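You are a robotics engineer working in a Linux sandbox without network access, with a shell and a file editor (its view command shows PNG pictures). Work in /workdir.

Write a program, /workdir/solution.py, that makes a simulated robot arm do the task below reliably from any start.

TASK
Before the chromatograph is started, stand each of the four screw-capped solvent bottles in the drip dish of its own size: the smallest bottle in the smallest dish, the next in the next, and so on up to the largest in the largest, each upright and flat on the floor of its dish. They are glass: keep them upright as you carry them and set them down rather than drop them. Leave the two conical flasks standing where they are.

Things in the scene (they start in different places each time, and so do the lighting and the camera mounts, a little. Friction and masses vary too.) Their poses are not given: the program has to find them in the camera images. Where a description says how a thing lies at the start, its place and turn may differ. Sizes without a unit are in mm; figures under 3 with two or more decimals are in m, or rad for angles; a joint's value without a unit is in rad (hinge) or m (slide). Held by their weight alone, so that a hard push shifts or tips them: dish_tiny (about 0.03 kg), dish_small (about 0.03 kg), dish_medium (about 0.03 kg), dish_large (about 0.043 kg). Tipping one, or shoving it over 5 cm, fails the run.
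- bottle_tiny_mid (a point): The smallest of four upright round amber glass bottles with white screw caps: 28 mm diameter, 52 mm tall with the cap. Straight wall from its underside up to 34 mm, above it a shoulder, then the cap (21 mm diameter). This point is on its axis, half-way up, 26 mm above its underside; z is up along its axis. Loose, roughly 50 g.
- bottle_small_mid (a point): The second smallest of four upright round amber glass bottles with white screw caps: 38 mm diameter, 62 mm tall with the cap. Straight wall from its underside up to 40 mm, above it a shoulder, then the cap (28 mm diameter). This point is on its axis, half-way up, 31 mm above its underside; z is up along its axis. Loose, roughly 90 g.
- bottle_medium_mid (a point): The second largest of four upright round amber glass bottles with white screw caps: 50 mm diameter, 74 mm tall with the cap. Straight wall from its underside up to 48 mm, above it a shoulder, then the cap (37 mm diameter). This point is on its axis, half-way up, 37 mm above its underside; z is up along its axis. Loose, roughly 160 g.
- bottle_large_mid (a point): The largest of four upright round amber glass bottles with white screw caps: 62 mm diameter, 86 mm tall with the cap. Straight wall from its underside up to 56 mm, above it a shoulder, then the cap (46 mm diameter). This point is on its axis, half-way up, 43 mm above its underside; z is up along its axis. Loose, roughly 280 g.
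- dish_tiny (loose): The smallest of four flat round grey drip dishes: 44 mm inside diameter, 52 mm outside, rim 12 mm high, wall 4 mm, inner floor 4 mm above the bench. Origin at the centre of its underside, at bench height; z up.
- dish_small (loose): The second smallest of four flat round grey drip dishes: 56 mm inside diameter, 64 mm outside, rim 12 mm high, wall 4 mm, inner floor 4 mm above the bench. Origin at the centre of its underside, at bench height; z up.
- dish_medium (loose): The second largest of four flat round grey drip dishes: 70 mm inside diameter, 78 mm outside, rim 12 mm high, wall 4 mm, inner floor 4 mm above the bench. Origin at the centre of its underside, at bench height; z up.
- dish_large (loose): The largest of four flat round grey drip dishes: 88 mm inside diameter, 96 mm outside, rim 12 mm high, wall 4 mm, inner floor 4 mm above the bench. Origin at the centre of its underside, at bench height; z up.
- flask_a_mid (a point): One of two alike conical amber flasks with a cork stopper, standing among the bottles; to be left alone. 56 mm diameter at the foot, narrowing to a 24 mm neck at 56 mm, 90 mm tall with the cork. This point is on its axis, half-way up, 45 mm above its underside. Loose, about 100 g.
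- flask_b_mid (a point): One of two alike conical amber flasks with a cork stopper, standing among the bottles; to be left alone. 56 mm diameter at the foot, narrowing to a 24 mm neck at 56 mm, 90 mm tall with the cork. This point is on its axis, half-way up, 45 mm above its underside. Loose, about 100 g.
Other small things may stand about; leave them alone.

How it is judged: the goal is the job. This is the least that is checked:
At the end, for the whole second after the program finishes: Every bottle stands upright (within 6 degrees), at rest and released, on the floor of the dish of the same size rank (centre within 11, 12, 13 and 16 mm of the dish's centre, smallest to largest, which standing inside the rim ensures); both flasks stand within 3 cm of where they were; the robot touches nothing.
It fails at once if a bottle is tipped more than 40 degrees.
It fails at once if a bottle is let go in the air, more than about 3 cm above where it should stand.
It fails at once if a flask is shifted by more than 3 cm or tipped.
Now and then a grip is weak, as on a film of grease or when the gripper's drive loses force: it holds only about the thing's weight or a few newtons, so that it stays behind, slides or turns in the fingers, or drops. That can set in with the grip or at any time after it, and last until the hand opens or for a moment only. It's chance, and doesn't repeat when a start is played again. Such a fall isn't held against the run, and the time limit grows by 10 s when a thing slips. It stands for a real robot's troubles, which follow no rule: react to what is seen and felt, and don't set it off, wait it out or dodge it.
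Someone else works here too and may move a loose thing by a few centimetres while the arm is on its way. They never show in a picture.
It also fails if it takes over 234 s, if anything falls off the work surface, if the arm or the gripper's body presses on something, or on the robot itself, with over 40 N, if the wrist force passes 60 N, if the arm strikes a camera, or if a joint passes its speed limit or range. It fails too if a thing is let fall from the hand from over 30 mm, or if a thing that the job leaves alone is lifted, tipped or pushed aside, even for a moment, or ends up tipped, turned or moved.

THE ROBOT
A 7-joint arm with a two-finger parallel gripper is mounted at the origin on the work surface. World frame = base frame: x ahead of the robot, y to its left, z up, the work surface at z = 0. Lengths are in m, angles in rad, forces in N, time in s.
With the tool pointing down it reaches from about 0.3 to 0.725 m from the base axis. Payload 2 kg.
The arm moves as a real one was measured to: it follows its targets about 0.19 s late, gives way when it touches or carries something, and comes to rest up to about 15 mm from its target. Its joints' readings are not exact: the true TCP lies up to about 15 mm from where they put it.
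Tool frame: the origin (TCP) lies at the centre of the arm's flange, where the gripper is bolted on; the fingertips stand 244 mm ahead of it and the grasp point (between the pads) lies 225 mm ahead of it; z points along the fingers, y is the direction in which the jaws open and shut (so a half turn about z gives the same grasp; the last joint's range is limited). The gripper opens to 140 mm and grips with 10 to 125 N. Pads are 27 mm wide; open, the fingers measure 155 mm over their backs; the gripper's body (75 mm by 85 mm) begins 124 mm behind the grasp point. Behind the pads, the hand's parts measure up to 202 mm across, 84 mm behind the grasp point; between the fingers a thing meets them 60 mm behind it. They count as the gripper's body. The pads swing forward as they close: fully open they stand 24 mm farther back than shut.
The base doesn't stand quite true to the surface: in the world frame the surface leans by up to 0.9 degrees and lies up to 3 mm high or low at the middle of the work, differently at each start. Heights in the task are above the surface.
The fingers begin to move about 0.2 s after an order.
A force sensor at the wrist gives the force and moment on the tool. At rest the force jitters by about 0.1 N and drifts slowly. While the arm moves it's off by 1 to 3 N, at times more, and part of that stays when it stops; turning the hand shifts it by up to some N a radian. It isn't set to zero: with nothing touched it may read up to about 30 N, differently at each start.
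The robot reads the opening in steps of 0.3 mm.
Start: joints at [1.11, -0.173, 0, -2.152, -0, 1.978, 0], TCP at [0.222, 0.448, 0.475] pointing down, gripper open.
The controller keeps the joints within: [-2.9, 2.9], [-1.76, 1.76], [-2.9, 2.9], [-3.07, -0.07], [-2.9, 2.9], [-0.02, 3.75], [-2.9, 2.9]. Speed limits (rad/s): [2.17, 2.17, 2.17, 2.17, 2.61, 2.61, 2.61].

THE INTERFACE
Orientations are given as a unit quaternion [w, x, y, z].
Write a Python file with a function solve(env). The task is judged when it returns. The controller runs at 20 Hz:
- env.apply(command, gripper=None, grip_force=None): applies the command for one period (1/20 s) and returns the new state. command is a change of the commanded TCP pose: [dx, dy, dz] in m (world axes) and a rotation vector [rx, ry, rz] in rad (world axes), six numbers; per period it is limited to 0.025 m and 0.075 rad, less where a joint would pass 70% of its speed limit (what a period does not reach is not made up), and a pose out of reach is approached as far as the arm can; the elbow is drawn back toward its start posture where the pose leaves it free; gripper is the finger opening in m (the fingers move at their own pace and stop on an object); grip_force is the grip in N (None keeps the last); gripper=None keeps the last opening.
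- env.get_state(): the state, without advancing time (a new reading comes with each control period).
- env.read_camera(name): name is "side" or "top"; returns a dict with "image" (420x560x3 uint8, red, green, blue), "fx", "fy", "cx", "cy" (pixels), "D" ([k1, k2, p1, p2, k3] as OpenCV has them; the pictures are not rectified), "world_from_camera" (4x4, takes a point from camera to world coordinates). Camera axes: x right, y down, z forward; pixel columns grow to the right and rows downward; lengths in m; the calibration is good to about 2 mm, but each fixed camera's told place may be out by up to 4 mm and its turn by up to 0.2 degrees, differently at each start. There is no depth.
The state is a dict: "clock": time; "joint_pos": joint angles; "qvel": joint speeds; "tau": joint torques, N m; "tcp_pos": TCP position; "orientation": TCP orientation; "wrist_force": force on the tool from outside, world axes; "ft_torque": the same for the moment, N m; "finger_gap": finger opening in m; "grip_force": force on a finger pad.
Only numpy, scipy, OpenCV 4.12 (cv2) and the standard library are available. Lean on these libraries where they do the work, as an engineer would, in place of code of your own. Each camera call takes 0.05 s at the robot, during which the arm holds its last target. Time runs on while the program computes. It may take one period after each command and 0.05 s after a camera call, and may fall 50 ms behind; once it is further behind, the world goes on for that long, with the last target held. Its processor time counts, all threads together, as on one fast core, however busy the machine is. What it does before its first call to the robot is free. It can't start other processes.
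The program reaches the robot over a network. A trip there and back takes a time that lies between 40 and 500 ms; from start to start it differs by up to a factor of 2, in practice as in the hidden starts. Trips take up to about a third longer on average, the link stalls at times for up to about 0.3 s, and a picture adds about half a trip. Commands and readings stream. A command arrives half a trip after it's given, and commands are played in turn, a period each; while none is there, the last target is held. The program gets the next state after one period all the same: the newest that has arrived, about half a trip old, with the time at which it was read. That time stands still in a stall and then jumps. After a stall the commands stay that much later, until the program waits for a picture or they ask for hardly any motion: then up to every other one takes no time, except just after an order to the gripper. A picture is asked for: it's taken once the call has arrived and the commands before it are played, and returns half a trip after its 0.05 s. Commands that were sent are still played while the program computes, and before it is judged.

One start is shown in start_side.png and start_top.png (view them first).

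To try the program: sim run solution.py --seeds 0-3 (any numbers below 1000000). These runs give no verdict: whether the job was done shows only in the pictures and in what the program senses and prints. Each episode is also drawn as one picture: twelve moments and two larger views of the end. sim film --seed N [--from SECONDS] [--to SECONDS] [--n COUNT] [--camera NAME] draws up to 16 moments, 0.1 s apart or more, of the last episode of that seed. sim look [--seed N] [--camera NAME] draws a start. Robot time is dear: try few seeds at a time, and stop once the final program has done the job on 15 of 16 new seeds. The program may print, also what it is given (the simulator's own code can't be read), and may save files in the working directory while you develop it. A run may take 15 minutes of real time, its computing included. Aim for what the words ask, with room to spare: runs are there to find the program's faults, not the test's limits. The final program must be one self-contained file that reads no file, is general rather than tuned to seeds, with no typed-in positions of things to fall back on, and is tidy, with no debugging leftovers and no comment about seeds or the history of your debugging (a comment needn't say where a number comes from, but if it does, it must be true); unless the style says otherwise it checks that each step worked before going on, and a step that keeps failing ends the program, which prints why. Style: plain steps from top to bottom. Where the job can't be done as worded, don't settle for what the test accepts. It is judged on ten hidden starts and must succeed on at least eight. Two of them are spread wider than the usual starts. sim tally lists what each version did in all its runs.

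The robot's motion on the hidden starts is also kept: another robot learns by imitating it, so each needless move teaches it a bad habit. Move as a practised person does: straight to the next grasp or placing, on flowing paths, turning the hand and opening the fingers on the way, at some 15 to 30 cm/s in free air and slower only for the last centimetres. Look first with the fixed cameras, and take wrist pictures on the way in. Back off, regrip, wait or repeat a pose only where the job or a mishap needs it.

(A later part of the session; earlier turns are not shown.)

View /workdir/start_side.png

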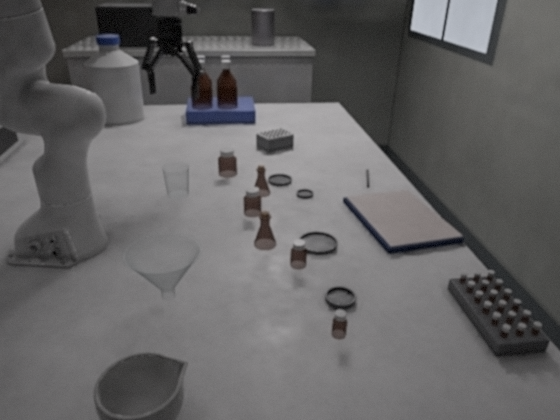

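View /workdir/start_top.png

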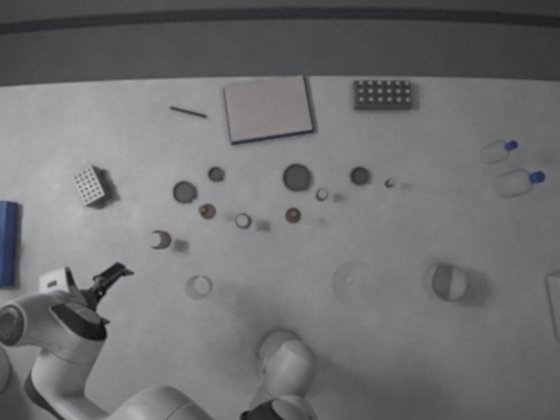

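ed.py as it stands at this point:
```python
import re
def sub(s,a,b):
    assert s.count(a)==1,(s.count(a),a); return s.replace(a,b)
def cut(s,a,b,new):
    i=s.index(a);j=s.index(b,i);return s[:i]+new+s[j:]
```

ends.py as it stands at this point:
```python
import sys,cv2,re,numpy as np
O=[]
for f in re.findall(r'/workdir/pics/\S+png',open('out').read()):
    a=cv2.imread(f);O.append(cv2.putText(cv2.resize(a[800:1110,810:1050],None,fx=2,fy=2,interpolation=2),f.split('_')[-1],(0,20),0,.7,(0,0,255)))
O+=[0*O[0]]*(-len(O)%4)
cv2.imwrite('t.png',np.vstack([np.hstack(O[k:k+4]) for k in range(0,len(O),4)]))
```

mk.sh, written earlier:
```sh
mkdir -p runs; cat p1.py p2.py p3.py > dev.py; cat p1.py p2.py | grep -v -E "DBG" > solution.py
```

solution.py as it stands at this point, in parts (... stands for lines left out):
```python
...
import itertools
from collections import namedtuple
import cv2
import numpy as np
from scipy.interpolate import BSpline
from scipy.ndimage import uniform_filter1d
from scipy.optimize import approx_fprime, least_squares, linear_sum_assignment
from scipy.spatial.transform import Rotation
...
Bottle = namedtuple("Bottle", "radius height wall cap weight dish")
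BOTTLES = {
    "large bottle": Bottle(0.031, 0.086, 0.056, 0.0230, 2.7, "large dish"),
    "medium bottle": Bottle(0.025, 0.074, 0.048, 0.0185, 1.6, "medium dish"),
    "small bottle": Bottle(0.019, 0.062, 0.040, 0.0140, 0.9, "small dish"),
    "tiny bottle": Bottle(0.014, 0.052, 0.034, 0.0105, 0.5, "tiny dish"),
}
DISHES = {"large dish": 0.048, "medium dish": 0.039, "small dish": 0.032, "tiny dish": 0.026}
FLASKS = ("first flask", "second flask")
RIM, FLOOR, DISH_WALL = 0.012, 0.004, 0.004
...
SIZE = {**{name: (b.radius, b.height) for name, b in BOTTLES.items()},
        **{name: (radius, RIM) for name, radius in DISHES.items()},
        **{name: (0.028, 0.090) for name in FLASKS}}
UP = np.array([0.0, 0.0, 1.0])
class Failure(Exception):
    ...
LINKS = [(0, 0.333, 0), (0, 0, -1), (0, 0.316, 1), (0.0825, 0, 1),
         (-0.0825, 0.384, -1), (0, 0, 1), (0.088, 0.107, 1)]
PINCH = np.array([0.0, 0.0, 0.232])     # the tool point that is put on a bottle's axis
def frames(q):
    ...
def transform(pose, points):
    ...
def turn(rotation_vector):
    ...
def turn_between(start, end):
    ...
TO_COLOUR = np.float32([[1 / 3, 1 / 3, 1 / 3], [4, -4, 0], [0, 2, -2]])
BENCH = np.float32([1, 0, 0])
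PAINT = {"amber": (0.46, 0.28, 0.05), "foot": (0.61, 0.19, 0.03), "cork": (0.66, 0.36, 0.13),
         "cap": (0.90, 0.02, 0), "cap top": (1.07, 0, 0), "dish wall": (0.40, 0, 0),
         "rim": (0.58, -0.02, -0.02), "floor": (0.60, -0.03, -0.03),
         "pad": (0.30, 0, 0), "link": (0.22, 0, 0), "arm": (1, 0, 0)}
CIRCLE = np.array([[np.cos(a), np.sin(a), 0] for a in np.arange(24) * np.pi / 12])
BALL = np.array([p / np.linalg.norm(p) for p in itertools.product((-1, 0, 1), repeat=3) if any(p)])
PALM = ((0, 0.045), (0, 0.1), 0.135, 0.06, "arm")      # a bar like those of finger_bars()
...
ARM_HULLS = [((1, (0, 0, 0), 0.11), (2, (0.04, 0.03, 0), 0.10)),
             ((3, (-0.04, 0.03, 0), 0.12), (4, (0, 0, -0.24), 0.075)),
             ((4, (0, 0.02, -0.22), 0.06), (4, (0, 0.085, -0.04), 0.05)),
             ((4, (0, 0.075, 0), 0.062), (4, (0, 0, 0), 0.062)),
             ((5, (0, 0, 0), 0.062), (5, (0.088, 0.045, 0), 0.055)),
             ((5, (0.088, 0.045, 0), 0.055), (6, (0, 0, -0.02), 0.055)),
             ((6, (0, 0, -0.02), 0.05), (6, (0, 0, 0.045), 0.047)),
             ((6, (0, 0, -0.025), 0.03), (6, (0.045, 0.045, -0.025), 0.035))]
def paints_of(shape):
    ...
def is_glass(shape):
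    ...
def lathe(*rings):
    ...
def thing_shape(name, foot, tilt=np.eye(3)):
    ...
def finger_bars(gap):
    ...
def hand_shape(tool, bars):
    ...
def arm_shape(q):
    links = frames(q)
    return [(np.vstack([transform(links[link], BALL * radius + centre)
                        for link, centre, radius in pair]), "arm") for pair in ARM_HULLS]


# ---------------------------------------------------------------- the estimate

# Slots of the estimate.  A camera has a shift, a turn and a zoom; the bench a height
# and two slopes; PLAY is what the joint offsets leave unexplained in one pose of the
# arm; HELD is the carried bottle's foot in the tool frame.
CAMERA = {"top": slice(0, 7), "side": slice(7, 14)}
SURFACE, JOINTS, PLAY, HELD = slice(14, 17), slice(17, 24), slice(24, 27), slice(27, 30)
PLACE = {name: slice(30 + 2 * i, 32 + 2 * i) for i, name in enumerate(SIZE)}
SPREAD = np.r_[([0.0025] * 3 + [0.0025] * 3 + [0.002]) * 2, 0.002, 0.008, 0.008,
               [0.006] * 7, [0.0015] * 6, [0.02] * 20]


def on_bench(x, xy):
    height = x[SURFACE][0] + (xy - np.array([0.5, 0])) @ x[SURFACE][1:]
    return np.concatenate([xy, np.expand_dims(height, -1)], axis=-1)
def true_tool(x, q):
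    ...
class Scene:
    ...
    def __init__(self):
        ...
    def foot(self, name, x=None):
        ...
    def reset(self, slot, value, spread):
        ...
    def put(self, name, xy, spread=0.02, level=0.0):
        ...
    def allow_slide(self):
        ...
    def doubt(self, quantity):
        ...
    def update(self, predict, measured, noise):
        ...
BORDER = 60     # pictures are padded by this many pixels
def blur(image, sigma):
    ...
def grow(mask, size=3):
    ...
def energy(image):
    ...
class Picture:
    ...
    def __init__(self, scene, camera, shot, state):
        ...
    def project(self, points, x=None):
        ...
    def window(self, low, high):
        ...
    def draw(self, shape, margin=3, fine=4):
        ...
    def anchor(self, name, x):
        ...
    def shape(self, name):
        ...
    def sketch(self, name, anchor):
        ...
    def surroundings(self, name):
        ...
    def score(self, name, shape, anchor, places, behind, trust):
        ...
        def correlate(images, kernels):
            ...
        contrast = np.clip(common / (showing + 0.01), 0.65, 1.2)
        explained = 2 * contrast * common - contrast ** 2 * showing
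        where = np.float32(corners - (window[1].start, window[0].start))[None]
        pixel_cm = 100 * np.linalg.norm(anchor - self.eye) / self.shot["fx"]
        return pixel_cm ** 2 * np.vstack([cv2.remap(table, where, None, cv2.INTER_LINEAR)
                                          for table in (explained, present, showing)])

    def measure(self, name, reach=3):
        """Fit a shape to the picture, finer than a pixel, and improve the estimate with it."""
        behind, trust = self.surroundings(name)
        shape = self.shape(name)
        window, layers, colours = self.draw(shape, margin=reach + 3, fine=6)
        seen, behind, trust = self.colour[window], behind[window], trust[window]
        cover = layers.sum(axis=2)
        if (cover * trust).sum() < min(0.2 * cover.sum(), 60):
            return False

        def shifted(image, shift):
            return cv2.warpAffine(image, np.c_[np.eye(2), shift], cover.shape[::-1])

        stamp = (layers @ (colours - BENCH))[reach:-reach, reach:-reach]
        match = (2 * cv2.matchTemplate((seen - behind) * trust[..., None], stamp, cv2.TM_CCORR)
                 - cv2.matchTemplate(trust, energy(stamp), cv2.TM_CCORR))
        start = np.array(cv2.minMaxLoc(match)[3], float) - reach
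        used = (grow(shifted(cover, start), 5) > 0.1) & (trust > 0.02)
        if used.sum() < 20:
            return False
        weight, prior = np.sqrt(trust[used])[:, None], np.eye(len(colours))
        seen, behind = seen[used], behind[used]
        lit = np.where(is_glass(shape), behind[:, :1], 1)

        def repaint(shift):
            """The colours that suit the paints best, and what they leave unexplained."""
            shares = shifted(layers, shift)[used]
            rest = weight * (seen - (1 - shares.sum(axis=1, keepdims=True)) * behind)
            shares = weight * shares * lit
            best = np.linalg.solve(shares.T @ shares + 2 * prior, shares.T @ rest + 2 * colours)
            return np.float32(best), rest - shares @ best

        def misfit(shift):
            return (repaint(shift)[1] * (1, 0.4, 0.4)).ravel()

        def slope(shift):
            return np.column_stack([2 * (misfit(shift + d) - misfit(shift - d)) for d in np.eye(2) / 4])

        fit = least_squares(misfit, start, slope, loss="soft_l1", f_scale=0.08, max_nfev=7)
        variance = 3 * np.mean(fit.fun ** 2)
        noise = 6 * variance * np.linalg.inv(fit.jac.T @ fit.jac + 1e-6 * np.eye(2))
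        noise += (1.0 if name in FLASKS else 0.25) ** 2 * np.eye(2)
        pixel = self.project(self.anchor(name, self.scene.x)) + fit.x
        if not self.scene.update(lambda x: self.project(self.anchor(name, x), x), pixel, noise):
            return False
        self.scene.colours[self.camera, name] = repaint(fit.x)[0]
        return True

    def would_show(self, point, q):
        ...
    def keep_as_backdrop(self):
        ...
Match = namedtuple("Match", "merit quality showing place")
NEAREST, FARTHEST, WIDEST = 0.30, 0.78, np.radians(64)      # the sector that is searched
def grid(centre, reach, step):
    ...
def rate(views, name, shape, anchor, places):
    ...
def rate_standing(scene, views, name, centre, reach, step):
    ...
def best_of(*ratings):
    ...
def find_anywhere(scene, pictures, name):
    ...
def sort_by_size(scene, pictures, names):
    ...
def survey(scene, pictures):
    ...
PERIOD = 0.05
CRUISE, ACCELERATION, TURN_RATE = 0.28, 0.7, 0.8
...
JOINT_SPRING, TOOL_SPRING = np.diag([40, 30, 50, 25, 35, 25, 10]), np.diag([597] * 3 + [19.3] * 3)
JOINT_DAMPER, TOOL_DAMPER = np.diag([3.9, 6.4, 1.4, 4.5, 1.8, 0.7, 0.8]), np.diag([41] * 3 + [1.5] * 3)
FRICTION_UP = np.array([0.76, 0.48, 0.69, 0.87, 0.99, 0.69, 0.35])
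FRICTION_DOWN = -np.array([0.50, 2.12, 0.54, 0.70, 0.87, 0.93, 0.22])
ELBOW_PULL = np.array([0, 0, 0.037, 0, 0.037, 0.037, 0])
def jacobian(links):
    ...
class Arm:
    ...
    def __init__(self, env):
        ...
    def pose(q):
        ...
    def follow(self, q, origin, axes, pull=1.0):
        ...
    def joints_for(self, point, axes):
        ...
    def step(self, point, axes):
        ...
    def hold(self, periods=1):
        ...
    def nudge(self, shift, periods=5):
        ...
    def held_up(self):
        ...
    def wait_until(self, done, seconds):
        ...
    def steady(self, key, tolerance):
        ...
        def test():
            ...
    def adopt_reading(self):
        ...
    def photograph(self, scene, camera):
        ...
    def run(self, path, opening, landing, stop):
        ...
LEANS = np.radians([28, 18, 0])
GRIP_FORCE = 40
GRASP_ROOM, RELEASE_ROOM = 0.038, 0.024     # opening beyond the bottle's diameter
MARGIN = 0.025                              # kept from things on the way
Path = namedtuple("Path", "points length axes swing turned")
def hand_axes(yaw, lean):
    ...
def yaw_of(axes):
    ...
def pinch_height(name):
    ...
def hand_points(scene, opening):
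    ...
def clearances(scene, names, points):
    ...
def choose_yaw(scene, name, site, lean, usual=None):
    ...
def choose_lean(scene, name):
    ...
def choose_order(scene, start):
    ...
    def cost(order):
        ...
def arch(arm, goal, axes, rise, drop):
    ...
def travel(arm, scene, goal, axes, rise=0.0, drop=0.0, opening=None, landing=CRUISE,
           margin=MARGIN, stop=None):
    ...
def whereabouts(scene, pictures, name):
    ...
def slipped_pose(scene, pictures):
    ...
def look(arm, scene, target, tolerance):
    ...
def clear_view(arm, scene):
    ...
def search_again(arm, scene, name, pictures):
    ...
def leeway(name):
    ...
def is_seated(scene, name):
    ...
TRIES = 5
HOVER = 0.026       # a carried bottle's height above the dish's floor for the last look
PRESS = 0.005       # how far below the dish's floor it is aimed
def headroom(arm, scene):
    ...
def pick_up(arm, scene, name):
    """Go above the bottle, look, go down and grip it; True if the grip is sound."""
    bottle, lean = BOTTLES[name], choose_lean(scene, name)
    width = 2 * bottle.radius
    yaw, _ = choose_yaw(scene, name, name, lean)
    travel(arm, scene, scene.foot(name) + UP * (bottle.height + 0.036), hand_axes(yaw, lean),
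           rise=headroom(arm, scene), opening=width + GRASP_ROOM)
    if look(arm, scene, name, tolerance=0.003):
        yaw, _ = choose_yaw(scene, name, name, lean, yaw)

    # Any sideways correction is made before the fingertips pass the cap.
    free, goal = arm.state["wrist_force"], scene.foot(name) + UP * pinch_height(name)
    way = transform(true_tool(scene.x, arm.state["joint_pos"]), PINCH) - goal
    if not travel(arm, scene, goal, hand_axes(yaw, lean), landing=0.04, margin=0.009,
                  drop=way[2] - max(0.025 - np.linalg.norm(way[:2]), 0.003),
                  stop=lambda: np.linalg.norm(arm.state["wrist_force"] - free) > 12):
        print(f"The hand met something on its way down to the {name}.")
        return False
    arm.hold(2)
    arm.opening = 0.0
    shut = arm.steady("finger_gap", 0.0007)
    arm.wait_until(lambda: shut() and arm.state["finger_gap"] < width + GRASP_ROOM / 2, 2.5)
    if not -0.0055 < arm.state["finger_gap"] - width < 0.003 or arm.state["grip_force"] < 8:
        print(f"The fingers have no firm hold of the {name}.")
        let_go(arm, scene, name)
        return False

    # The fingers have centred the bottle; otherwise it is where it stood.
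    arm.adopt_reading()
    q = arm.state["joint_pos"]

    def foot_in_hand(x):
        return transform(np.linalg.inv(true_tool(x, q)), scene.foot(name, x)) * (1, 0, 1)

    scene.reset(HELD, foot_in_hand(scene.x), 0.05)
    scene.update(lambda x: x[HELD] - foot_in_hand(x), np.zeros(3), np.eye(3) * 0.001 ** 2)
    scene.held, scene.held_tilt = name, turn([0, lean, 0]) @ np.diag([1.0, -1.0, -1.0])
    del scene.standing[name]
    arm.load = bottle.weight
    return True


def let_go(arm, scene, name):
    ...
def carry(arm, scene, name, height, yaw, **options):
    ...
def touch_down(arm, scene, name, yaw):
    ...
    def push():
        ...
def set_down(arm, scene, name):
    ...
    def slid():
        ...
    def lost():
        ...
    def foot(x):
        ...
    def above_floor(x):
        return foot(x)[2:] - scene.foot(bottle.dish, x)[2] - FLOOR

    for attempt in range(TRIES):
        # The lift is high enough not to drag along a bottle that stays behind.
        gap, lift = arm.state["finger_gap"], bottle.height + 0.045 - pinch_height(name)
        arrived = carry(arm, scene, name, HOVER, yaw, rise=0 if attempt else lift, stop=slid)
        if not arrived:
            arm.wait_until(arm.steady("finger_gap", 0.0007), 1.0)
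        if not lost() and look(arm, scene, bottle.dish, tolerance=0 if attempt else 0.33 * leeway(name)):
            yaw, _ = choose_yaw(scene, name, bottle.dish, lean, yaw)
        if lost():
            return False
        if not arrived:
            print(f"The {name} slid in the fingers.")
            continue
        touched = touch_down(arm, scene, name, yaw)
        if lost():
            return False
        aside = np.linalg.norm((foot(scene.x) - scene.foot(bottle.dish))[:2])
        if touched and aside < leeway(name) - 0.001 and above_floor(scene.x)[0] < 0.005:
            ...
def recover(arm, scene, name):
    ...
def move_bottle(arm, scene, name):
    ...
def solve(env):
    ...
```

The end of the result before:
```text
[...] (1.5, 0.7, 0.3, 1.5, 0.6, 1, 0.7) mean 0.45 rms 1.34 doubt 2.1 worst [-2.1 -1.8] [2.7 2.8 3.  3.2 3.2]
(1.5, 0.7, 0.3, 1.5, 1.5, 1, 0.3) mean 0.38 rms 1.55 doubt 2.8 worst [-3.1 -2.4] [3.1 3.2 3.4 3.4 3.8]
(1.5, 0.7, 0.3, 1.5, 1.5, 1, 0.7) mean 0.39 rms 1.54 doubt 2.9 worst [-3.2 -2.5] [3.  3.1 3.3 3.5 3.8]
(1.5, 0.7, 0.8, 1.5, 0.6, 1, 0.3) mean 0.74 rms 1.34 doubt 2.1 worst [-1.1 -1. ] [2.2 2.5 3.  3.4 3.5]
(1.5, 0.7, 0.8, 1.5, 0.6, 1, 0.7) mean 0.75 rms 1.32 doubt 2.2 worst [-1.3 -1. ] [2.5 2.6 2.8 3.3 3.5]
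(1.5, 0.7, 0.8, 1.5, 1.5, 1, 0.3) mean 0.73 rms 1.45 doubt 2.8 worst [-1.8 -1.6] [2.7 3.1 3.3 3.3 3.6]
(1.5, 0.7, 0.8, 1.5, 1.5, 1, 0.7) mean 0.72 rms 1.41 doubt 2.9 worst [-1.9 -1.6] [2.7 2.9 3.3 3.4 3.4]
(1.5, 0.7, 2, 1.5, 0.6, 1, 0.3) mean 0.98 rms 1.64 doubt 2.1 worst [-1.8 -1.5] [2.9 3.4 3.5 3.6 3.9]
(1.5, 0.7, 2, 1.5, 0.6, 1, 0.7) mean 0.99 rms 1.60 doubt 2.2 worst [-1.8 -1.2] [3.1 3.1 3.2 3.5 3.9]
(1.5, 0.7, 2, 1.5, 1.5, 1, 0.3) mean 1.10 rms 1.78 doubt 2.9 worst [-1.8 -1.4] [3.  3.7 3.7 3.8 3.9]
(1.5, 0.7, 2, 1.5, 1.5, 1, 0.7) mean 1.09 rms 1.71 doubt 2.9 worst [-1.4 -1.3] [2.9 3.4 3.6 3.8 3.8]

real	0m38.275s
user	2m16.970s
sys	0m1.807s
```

```bash
cd /workdir; cat > e.py <<'E'
from ed import *
s=open('p1.py').read()
s=sub(s,'(1.0 if name in FLASKS else 0.25) ** 2','self.shape_error(name) ** 2')
s=sub(s,'''    def measure(''','''    def shape_error(self, name):
        """How many pixels a good fit may still be out.  While a bottle is carried, fingers,
        bottle and dish hide and shade one another."""
        if name == "hand":
            return 1.5 if self.scene.held else 0.6
        if name == self.scene.held:
            return 1.5 if self.camera == "top" else 0.5
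        if name in FLASKS:
            return 1.0
        return 0.7 if self.scene.held else 0.3

    def measure(''')
s=sub(s,'[0.0015] * 6','[0.0007] * 6')
open('p1.py','w').write(s)
s=open('p2.py').read()
s=sub(s,'[0] < 0.005:','[0] < 0.0055:');s=sub(s,'tolerance=0.003)','tolerance=0.0026)');s=sub(s,'0.33 * leeway','0.3 * leeway')
open('p2.py','w').write(s)
E
python3 e.py; sh mk.sh; sim run solution.py --seeds 200-207 > out; grep -vE "drawn|printed:" out | sed 's/(forces.*limit)//'; python3 ends.py
```

View /workdir/t.png

```text
seed 200: ran (47.74 s, 2.48 s of it while the program computed)
  peaks : {'wrist_N': 7.31, 'joint_speed': 0.4}
    All four bottles stand in their dishes.
seed 201: ran (45.04 s, 2.56 s of it while the program computed)
  peaks : {'wrist_N': 6.15, 'joint_speed': 0.44}
    All four bottles stand in their dishes.
seed 202: ran (50.05 s, 2.45 s of it while the program computed)
  peaks : {'wrist_N': 6.14, 'joint_speed': 0.48}
    All four bottles stand in their dishes.
seed 203: ran (56.05 s, 2.86 s of it while the program computed)
  peaks : {'wrist_N': 6.91, 'joint_speed': 0.35}; upsets: ['bottle_tiny was moved 23 mm at 33.0 s']
    The medium bottle slipped out of the fingers.
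    All four bottles stand in their dishes.
seed 204: ran (45.87 s, 2.16 s of it while the program computed)
  peaks : {'wrist_N': 6.86, 'joint_speed': 0.4}
    All four bottles stand in their dishes.
seed 205: ran (46.35 s, 2.62 s of it while the program computed)
  peaks : {'wrist_N': 5.99, 'joint_speed': 0.43}; upsets: ['bottle_tiny was moved 21 mm at 10.0 s']
    All four bottles stand in their dishes.
seed 206: ran (45.79 s, 2.3 s of it while the program computed)
  peaks : {'wrist_N': 7.4, 'joint_speed': 0.31}; upsets: ['bottle_tiny was moved 22 mm at 18.3 s']
    All four bottles stand in their dishes.
seed 207: ran (46.66 s, 2.24 s of it while the program computed)
  peaks : {'wrist_N': 6.91, 'joint_speed': 0.44}; upsets: ['bottle_tiny was moved 16 mm at 24.1 s']
    All four bottles stand in their dishes.
8 run
```

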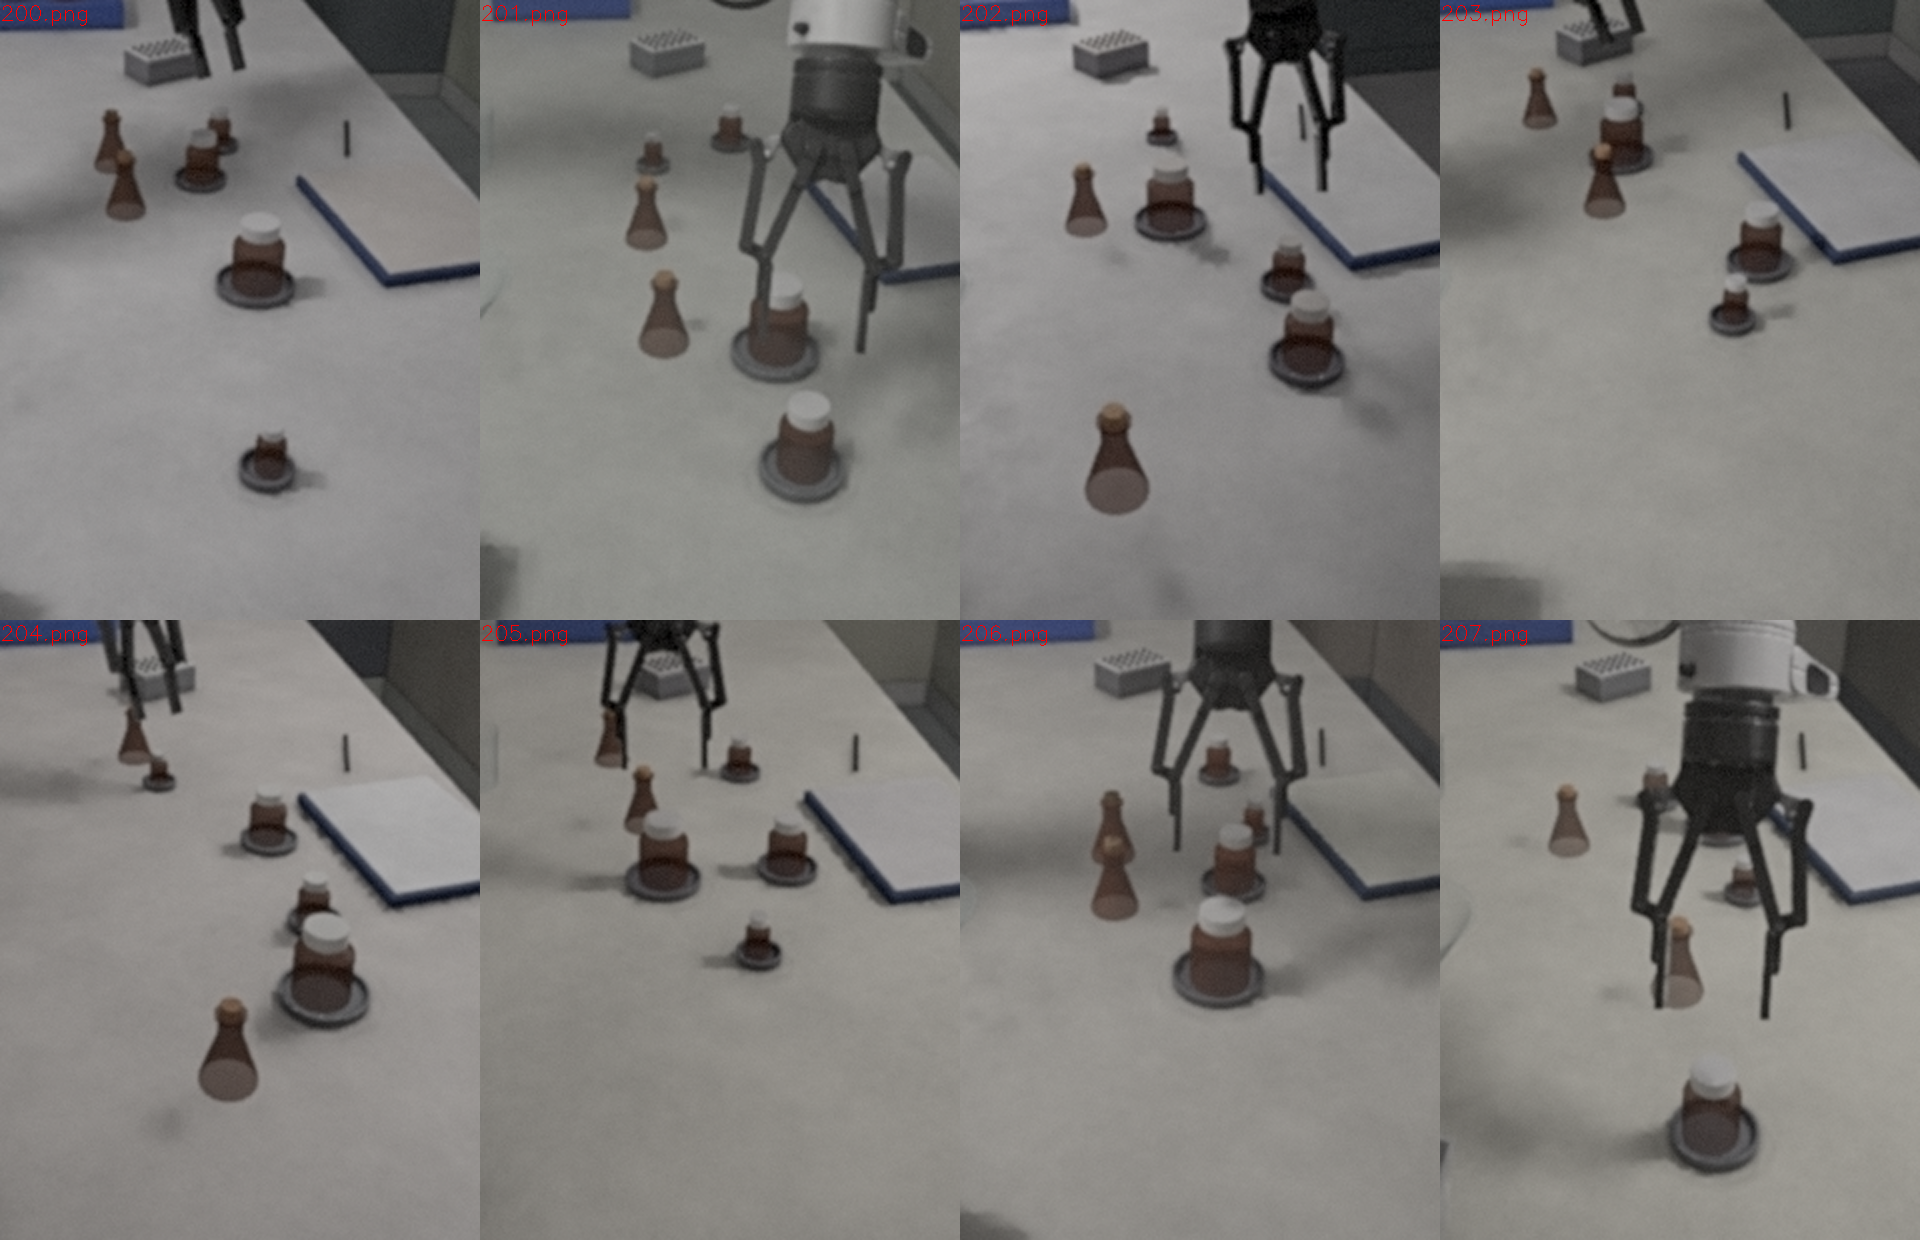

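```bash
cd /workdir; python3 - <<'E'
import cv2,re,numpy as np
O=[cv2.resize(cv2.imread(f)[790:960,130:470],None,fx=3,fy=3,interpolation=2) for f in re.findall(r'/workdir/pics/\S+_20[37].png',open('out').read())]
cv2.imwrite('s.png',np.vstack(O))
E
sim run solution.py --seeds 208-215 > out; grep -vE "drawn|printed:" out | sed 's/(forces.*limit)//'; python3 ends.py; sim tally | tail -2
```

View /workdir/s.png

View /workdir/t.png

```text
seed 208: ran (47.53 s, 3.17 s of it while the program computed)
  peaks : {'wrist_N': 6.03, 'joint_speed': 0.55}
    All four bottles stand in their dishes.
seed 209: ran (49.27 s, 2.9 s of it while the program computed)
  peaks : {'wrist_N': 6.69, 'joint_speed': 0.54}
    All four bottles stand in their dishes.
seed 210: ran (48.88 s, 2.5 s of it while the program computed)
  peaks : {'wrist_N': 5.32, 'joint_speed': 0.48}; upsets: ['bottle_tiny was moved 23 mm at 4.1 s']
    All four bottles stand in their dishes.
seed 211: ran (50.56 s, 3.62 s of it while the program computed)
  peaks : {'wrist_N': 6.34, 'joint_speed': 0.45}; upsets: ['bottle_tiny was moved 22 mm at 21.5 s']
    All four bottles stand in their dishes.
seed 212: ran (44.15 s, 2.28 s of it while the program computed)
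  peaks : {'wrist_N': 7.4, 'joint_speed': 0.44}
    All four bottles stand in their dishes.
seed 213: ran (46.23 s, 2.27 s of it while the program computed)
  peaks : {'wrist_N': 6.12, 'joint_speed': 0.35}
    All four bottles stand in their dishes.
seed 214: ran (45.83 s, 2.33 s of it while the program computed)
  peaks : {'wrist_N': 7.47, 'joint_speed': 0.46}; upsets: ['bottle_tiny was moved 24 mm at 4.9 s']
    All four bottles stand in their dishes.
seed 215: ran (49.78 s, 3.73 s of it while the program computed)
  peaks : {'wrist_N': 7.75, 'joint_speed': 0.44}; upsets: ['bottle_tiny was moved 25 mm at 11.1 s']
    The tiny bottle did not come down on the floor of its dish.
    All four bottles stand in their dishes.
8 run
version 10, dev.py: 2 runs, on seeds 105-106; peak wrist force 10 N, highest fall 0 mm, largest shift of a thing to be left alone 0 mm
version 11, solution.py as it stands: 16 runs, on seeds 200-215; peak wrist force 8 N, highest fall 22 mm, largest shift of a thing to be left alone 0 mm
```

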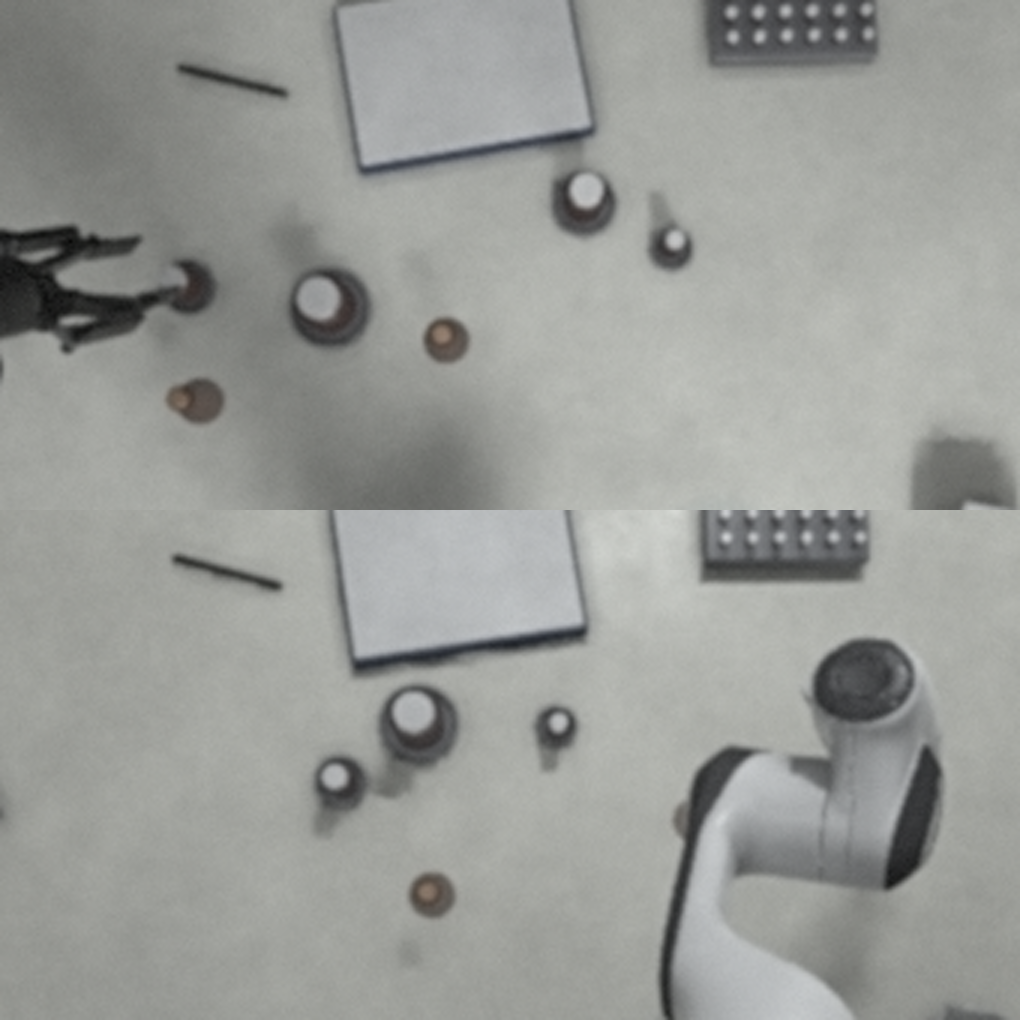

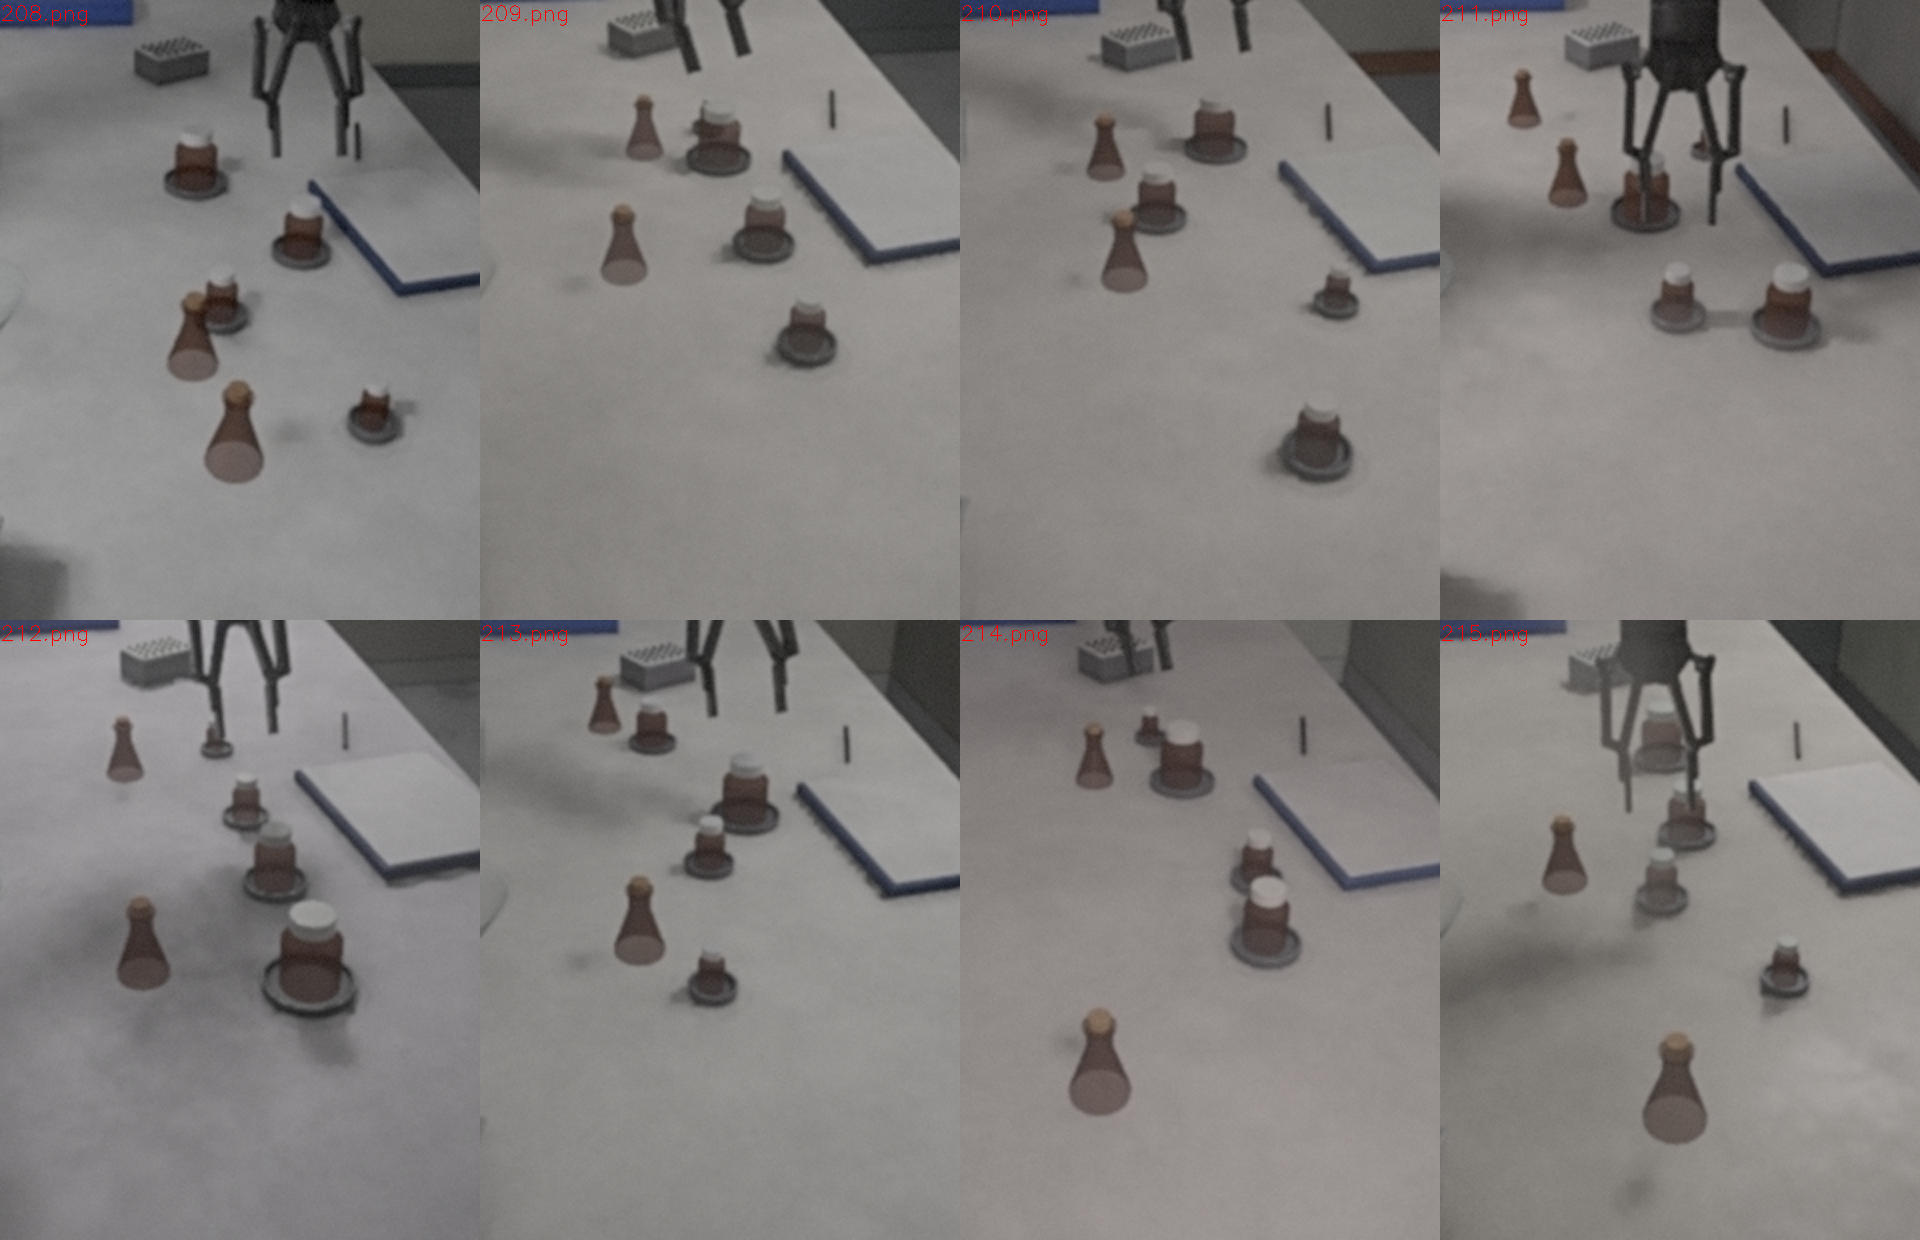

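```bash
cd /workdir; python3 - <<'E'
import cv2,re,numpy as np
O=[cv2.resize(cv2.imread(f)[790:960,130:470],None,fx=3,fy=3,interpolation=2) for f in re.findall(r'/workdir/pics/\S+_2(?:09|11).png',open('out').read())]
cv2.imwrite('s.png',np.vstack(O))
E
cp $(sim film --seed 203 --from 6 --to 30 --n 16 --camera side | grep -o '/workdir.*png') t.png; grep -cE "DBG|pickle|seed|open\(" solution.py
```

View /workdir/s.png

View /workdir/t.png

```text
0
```

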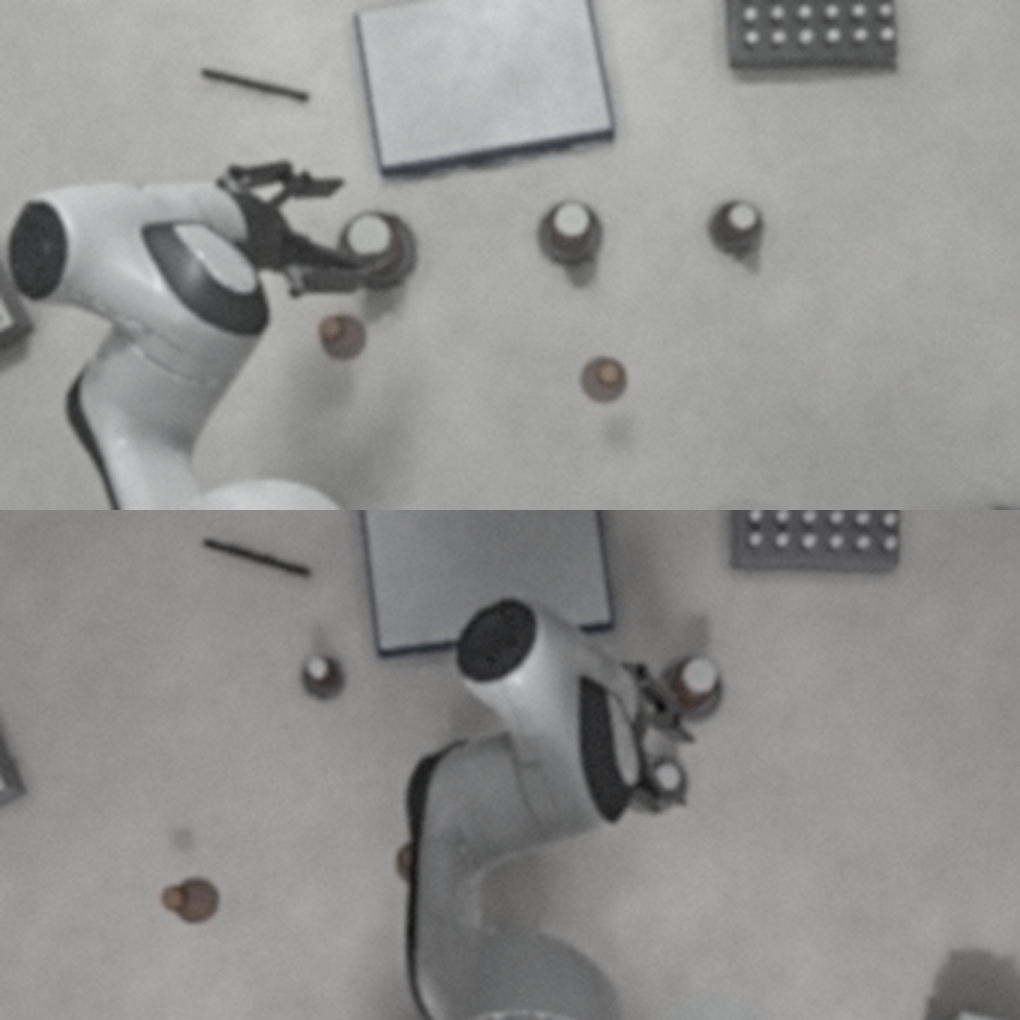

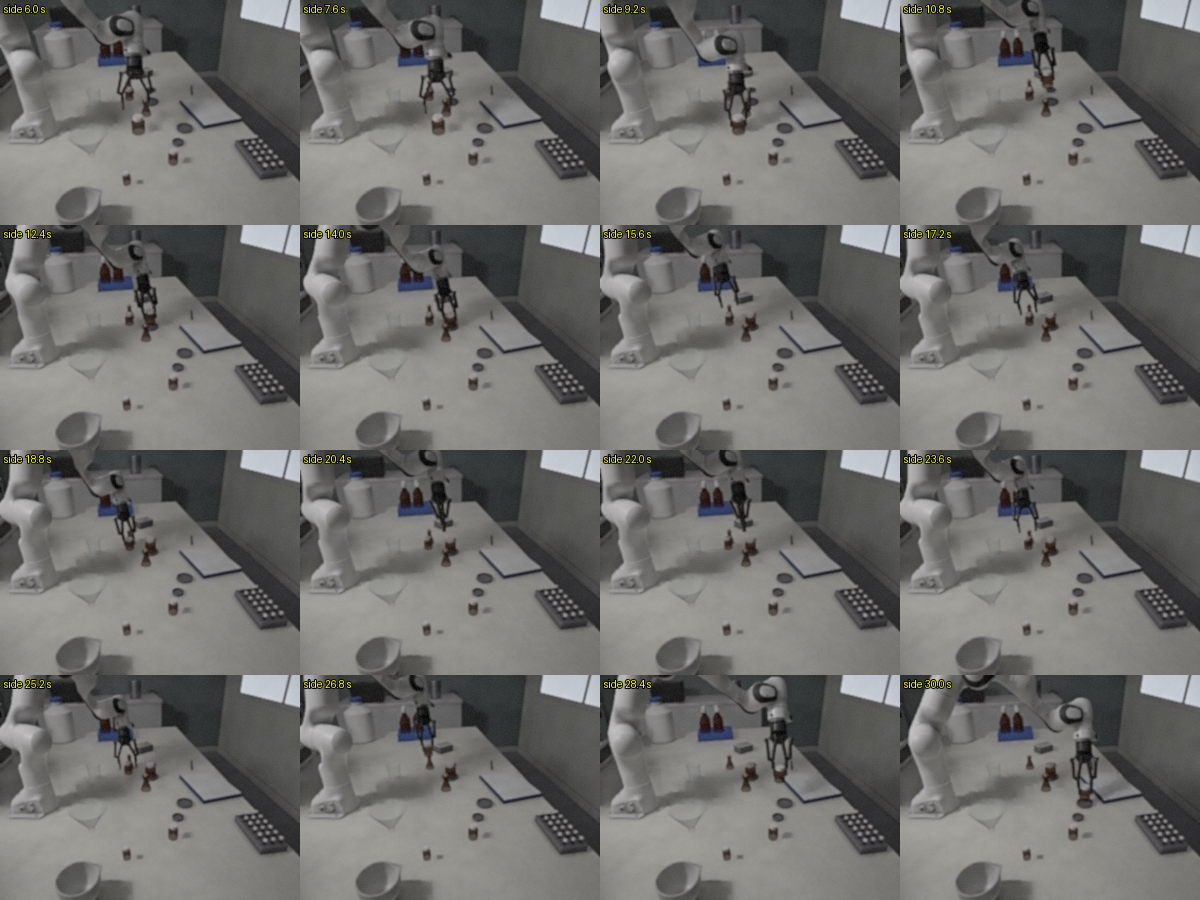

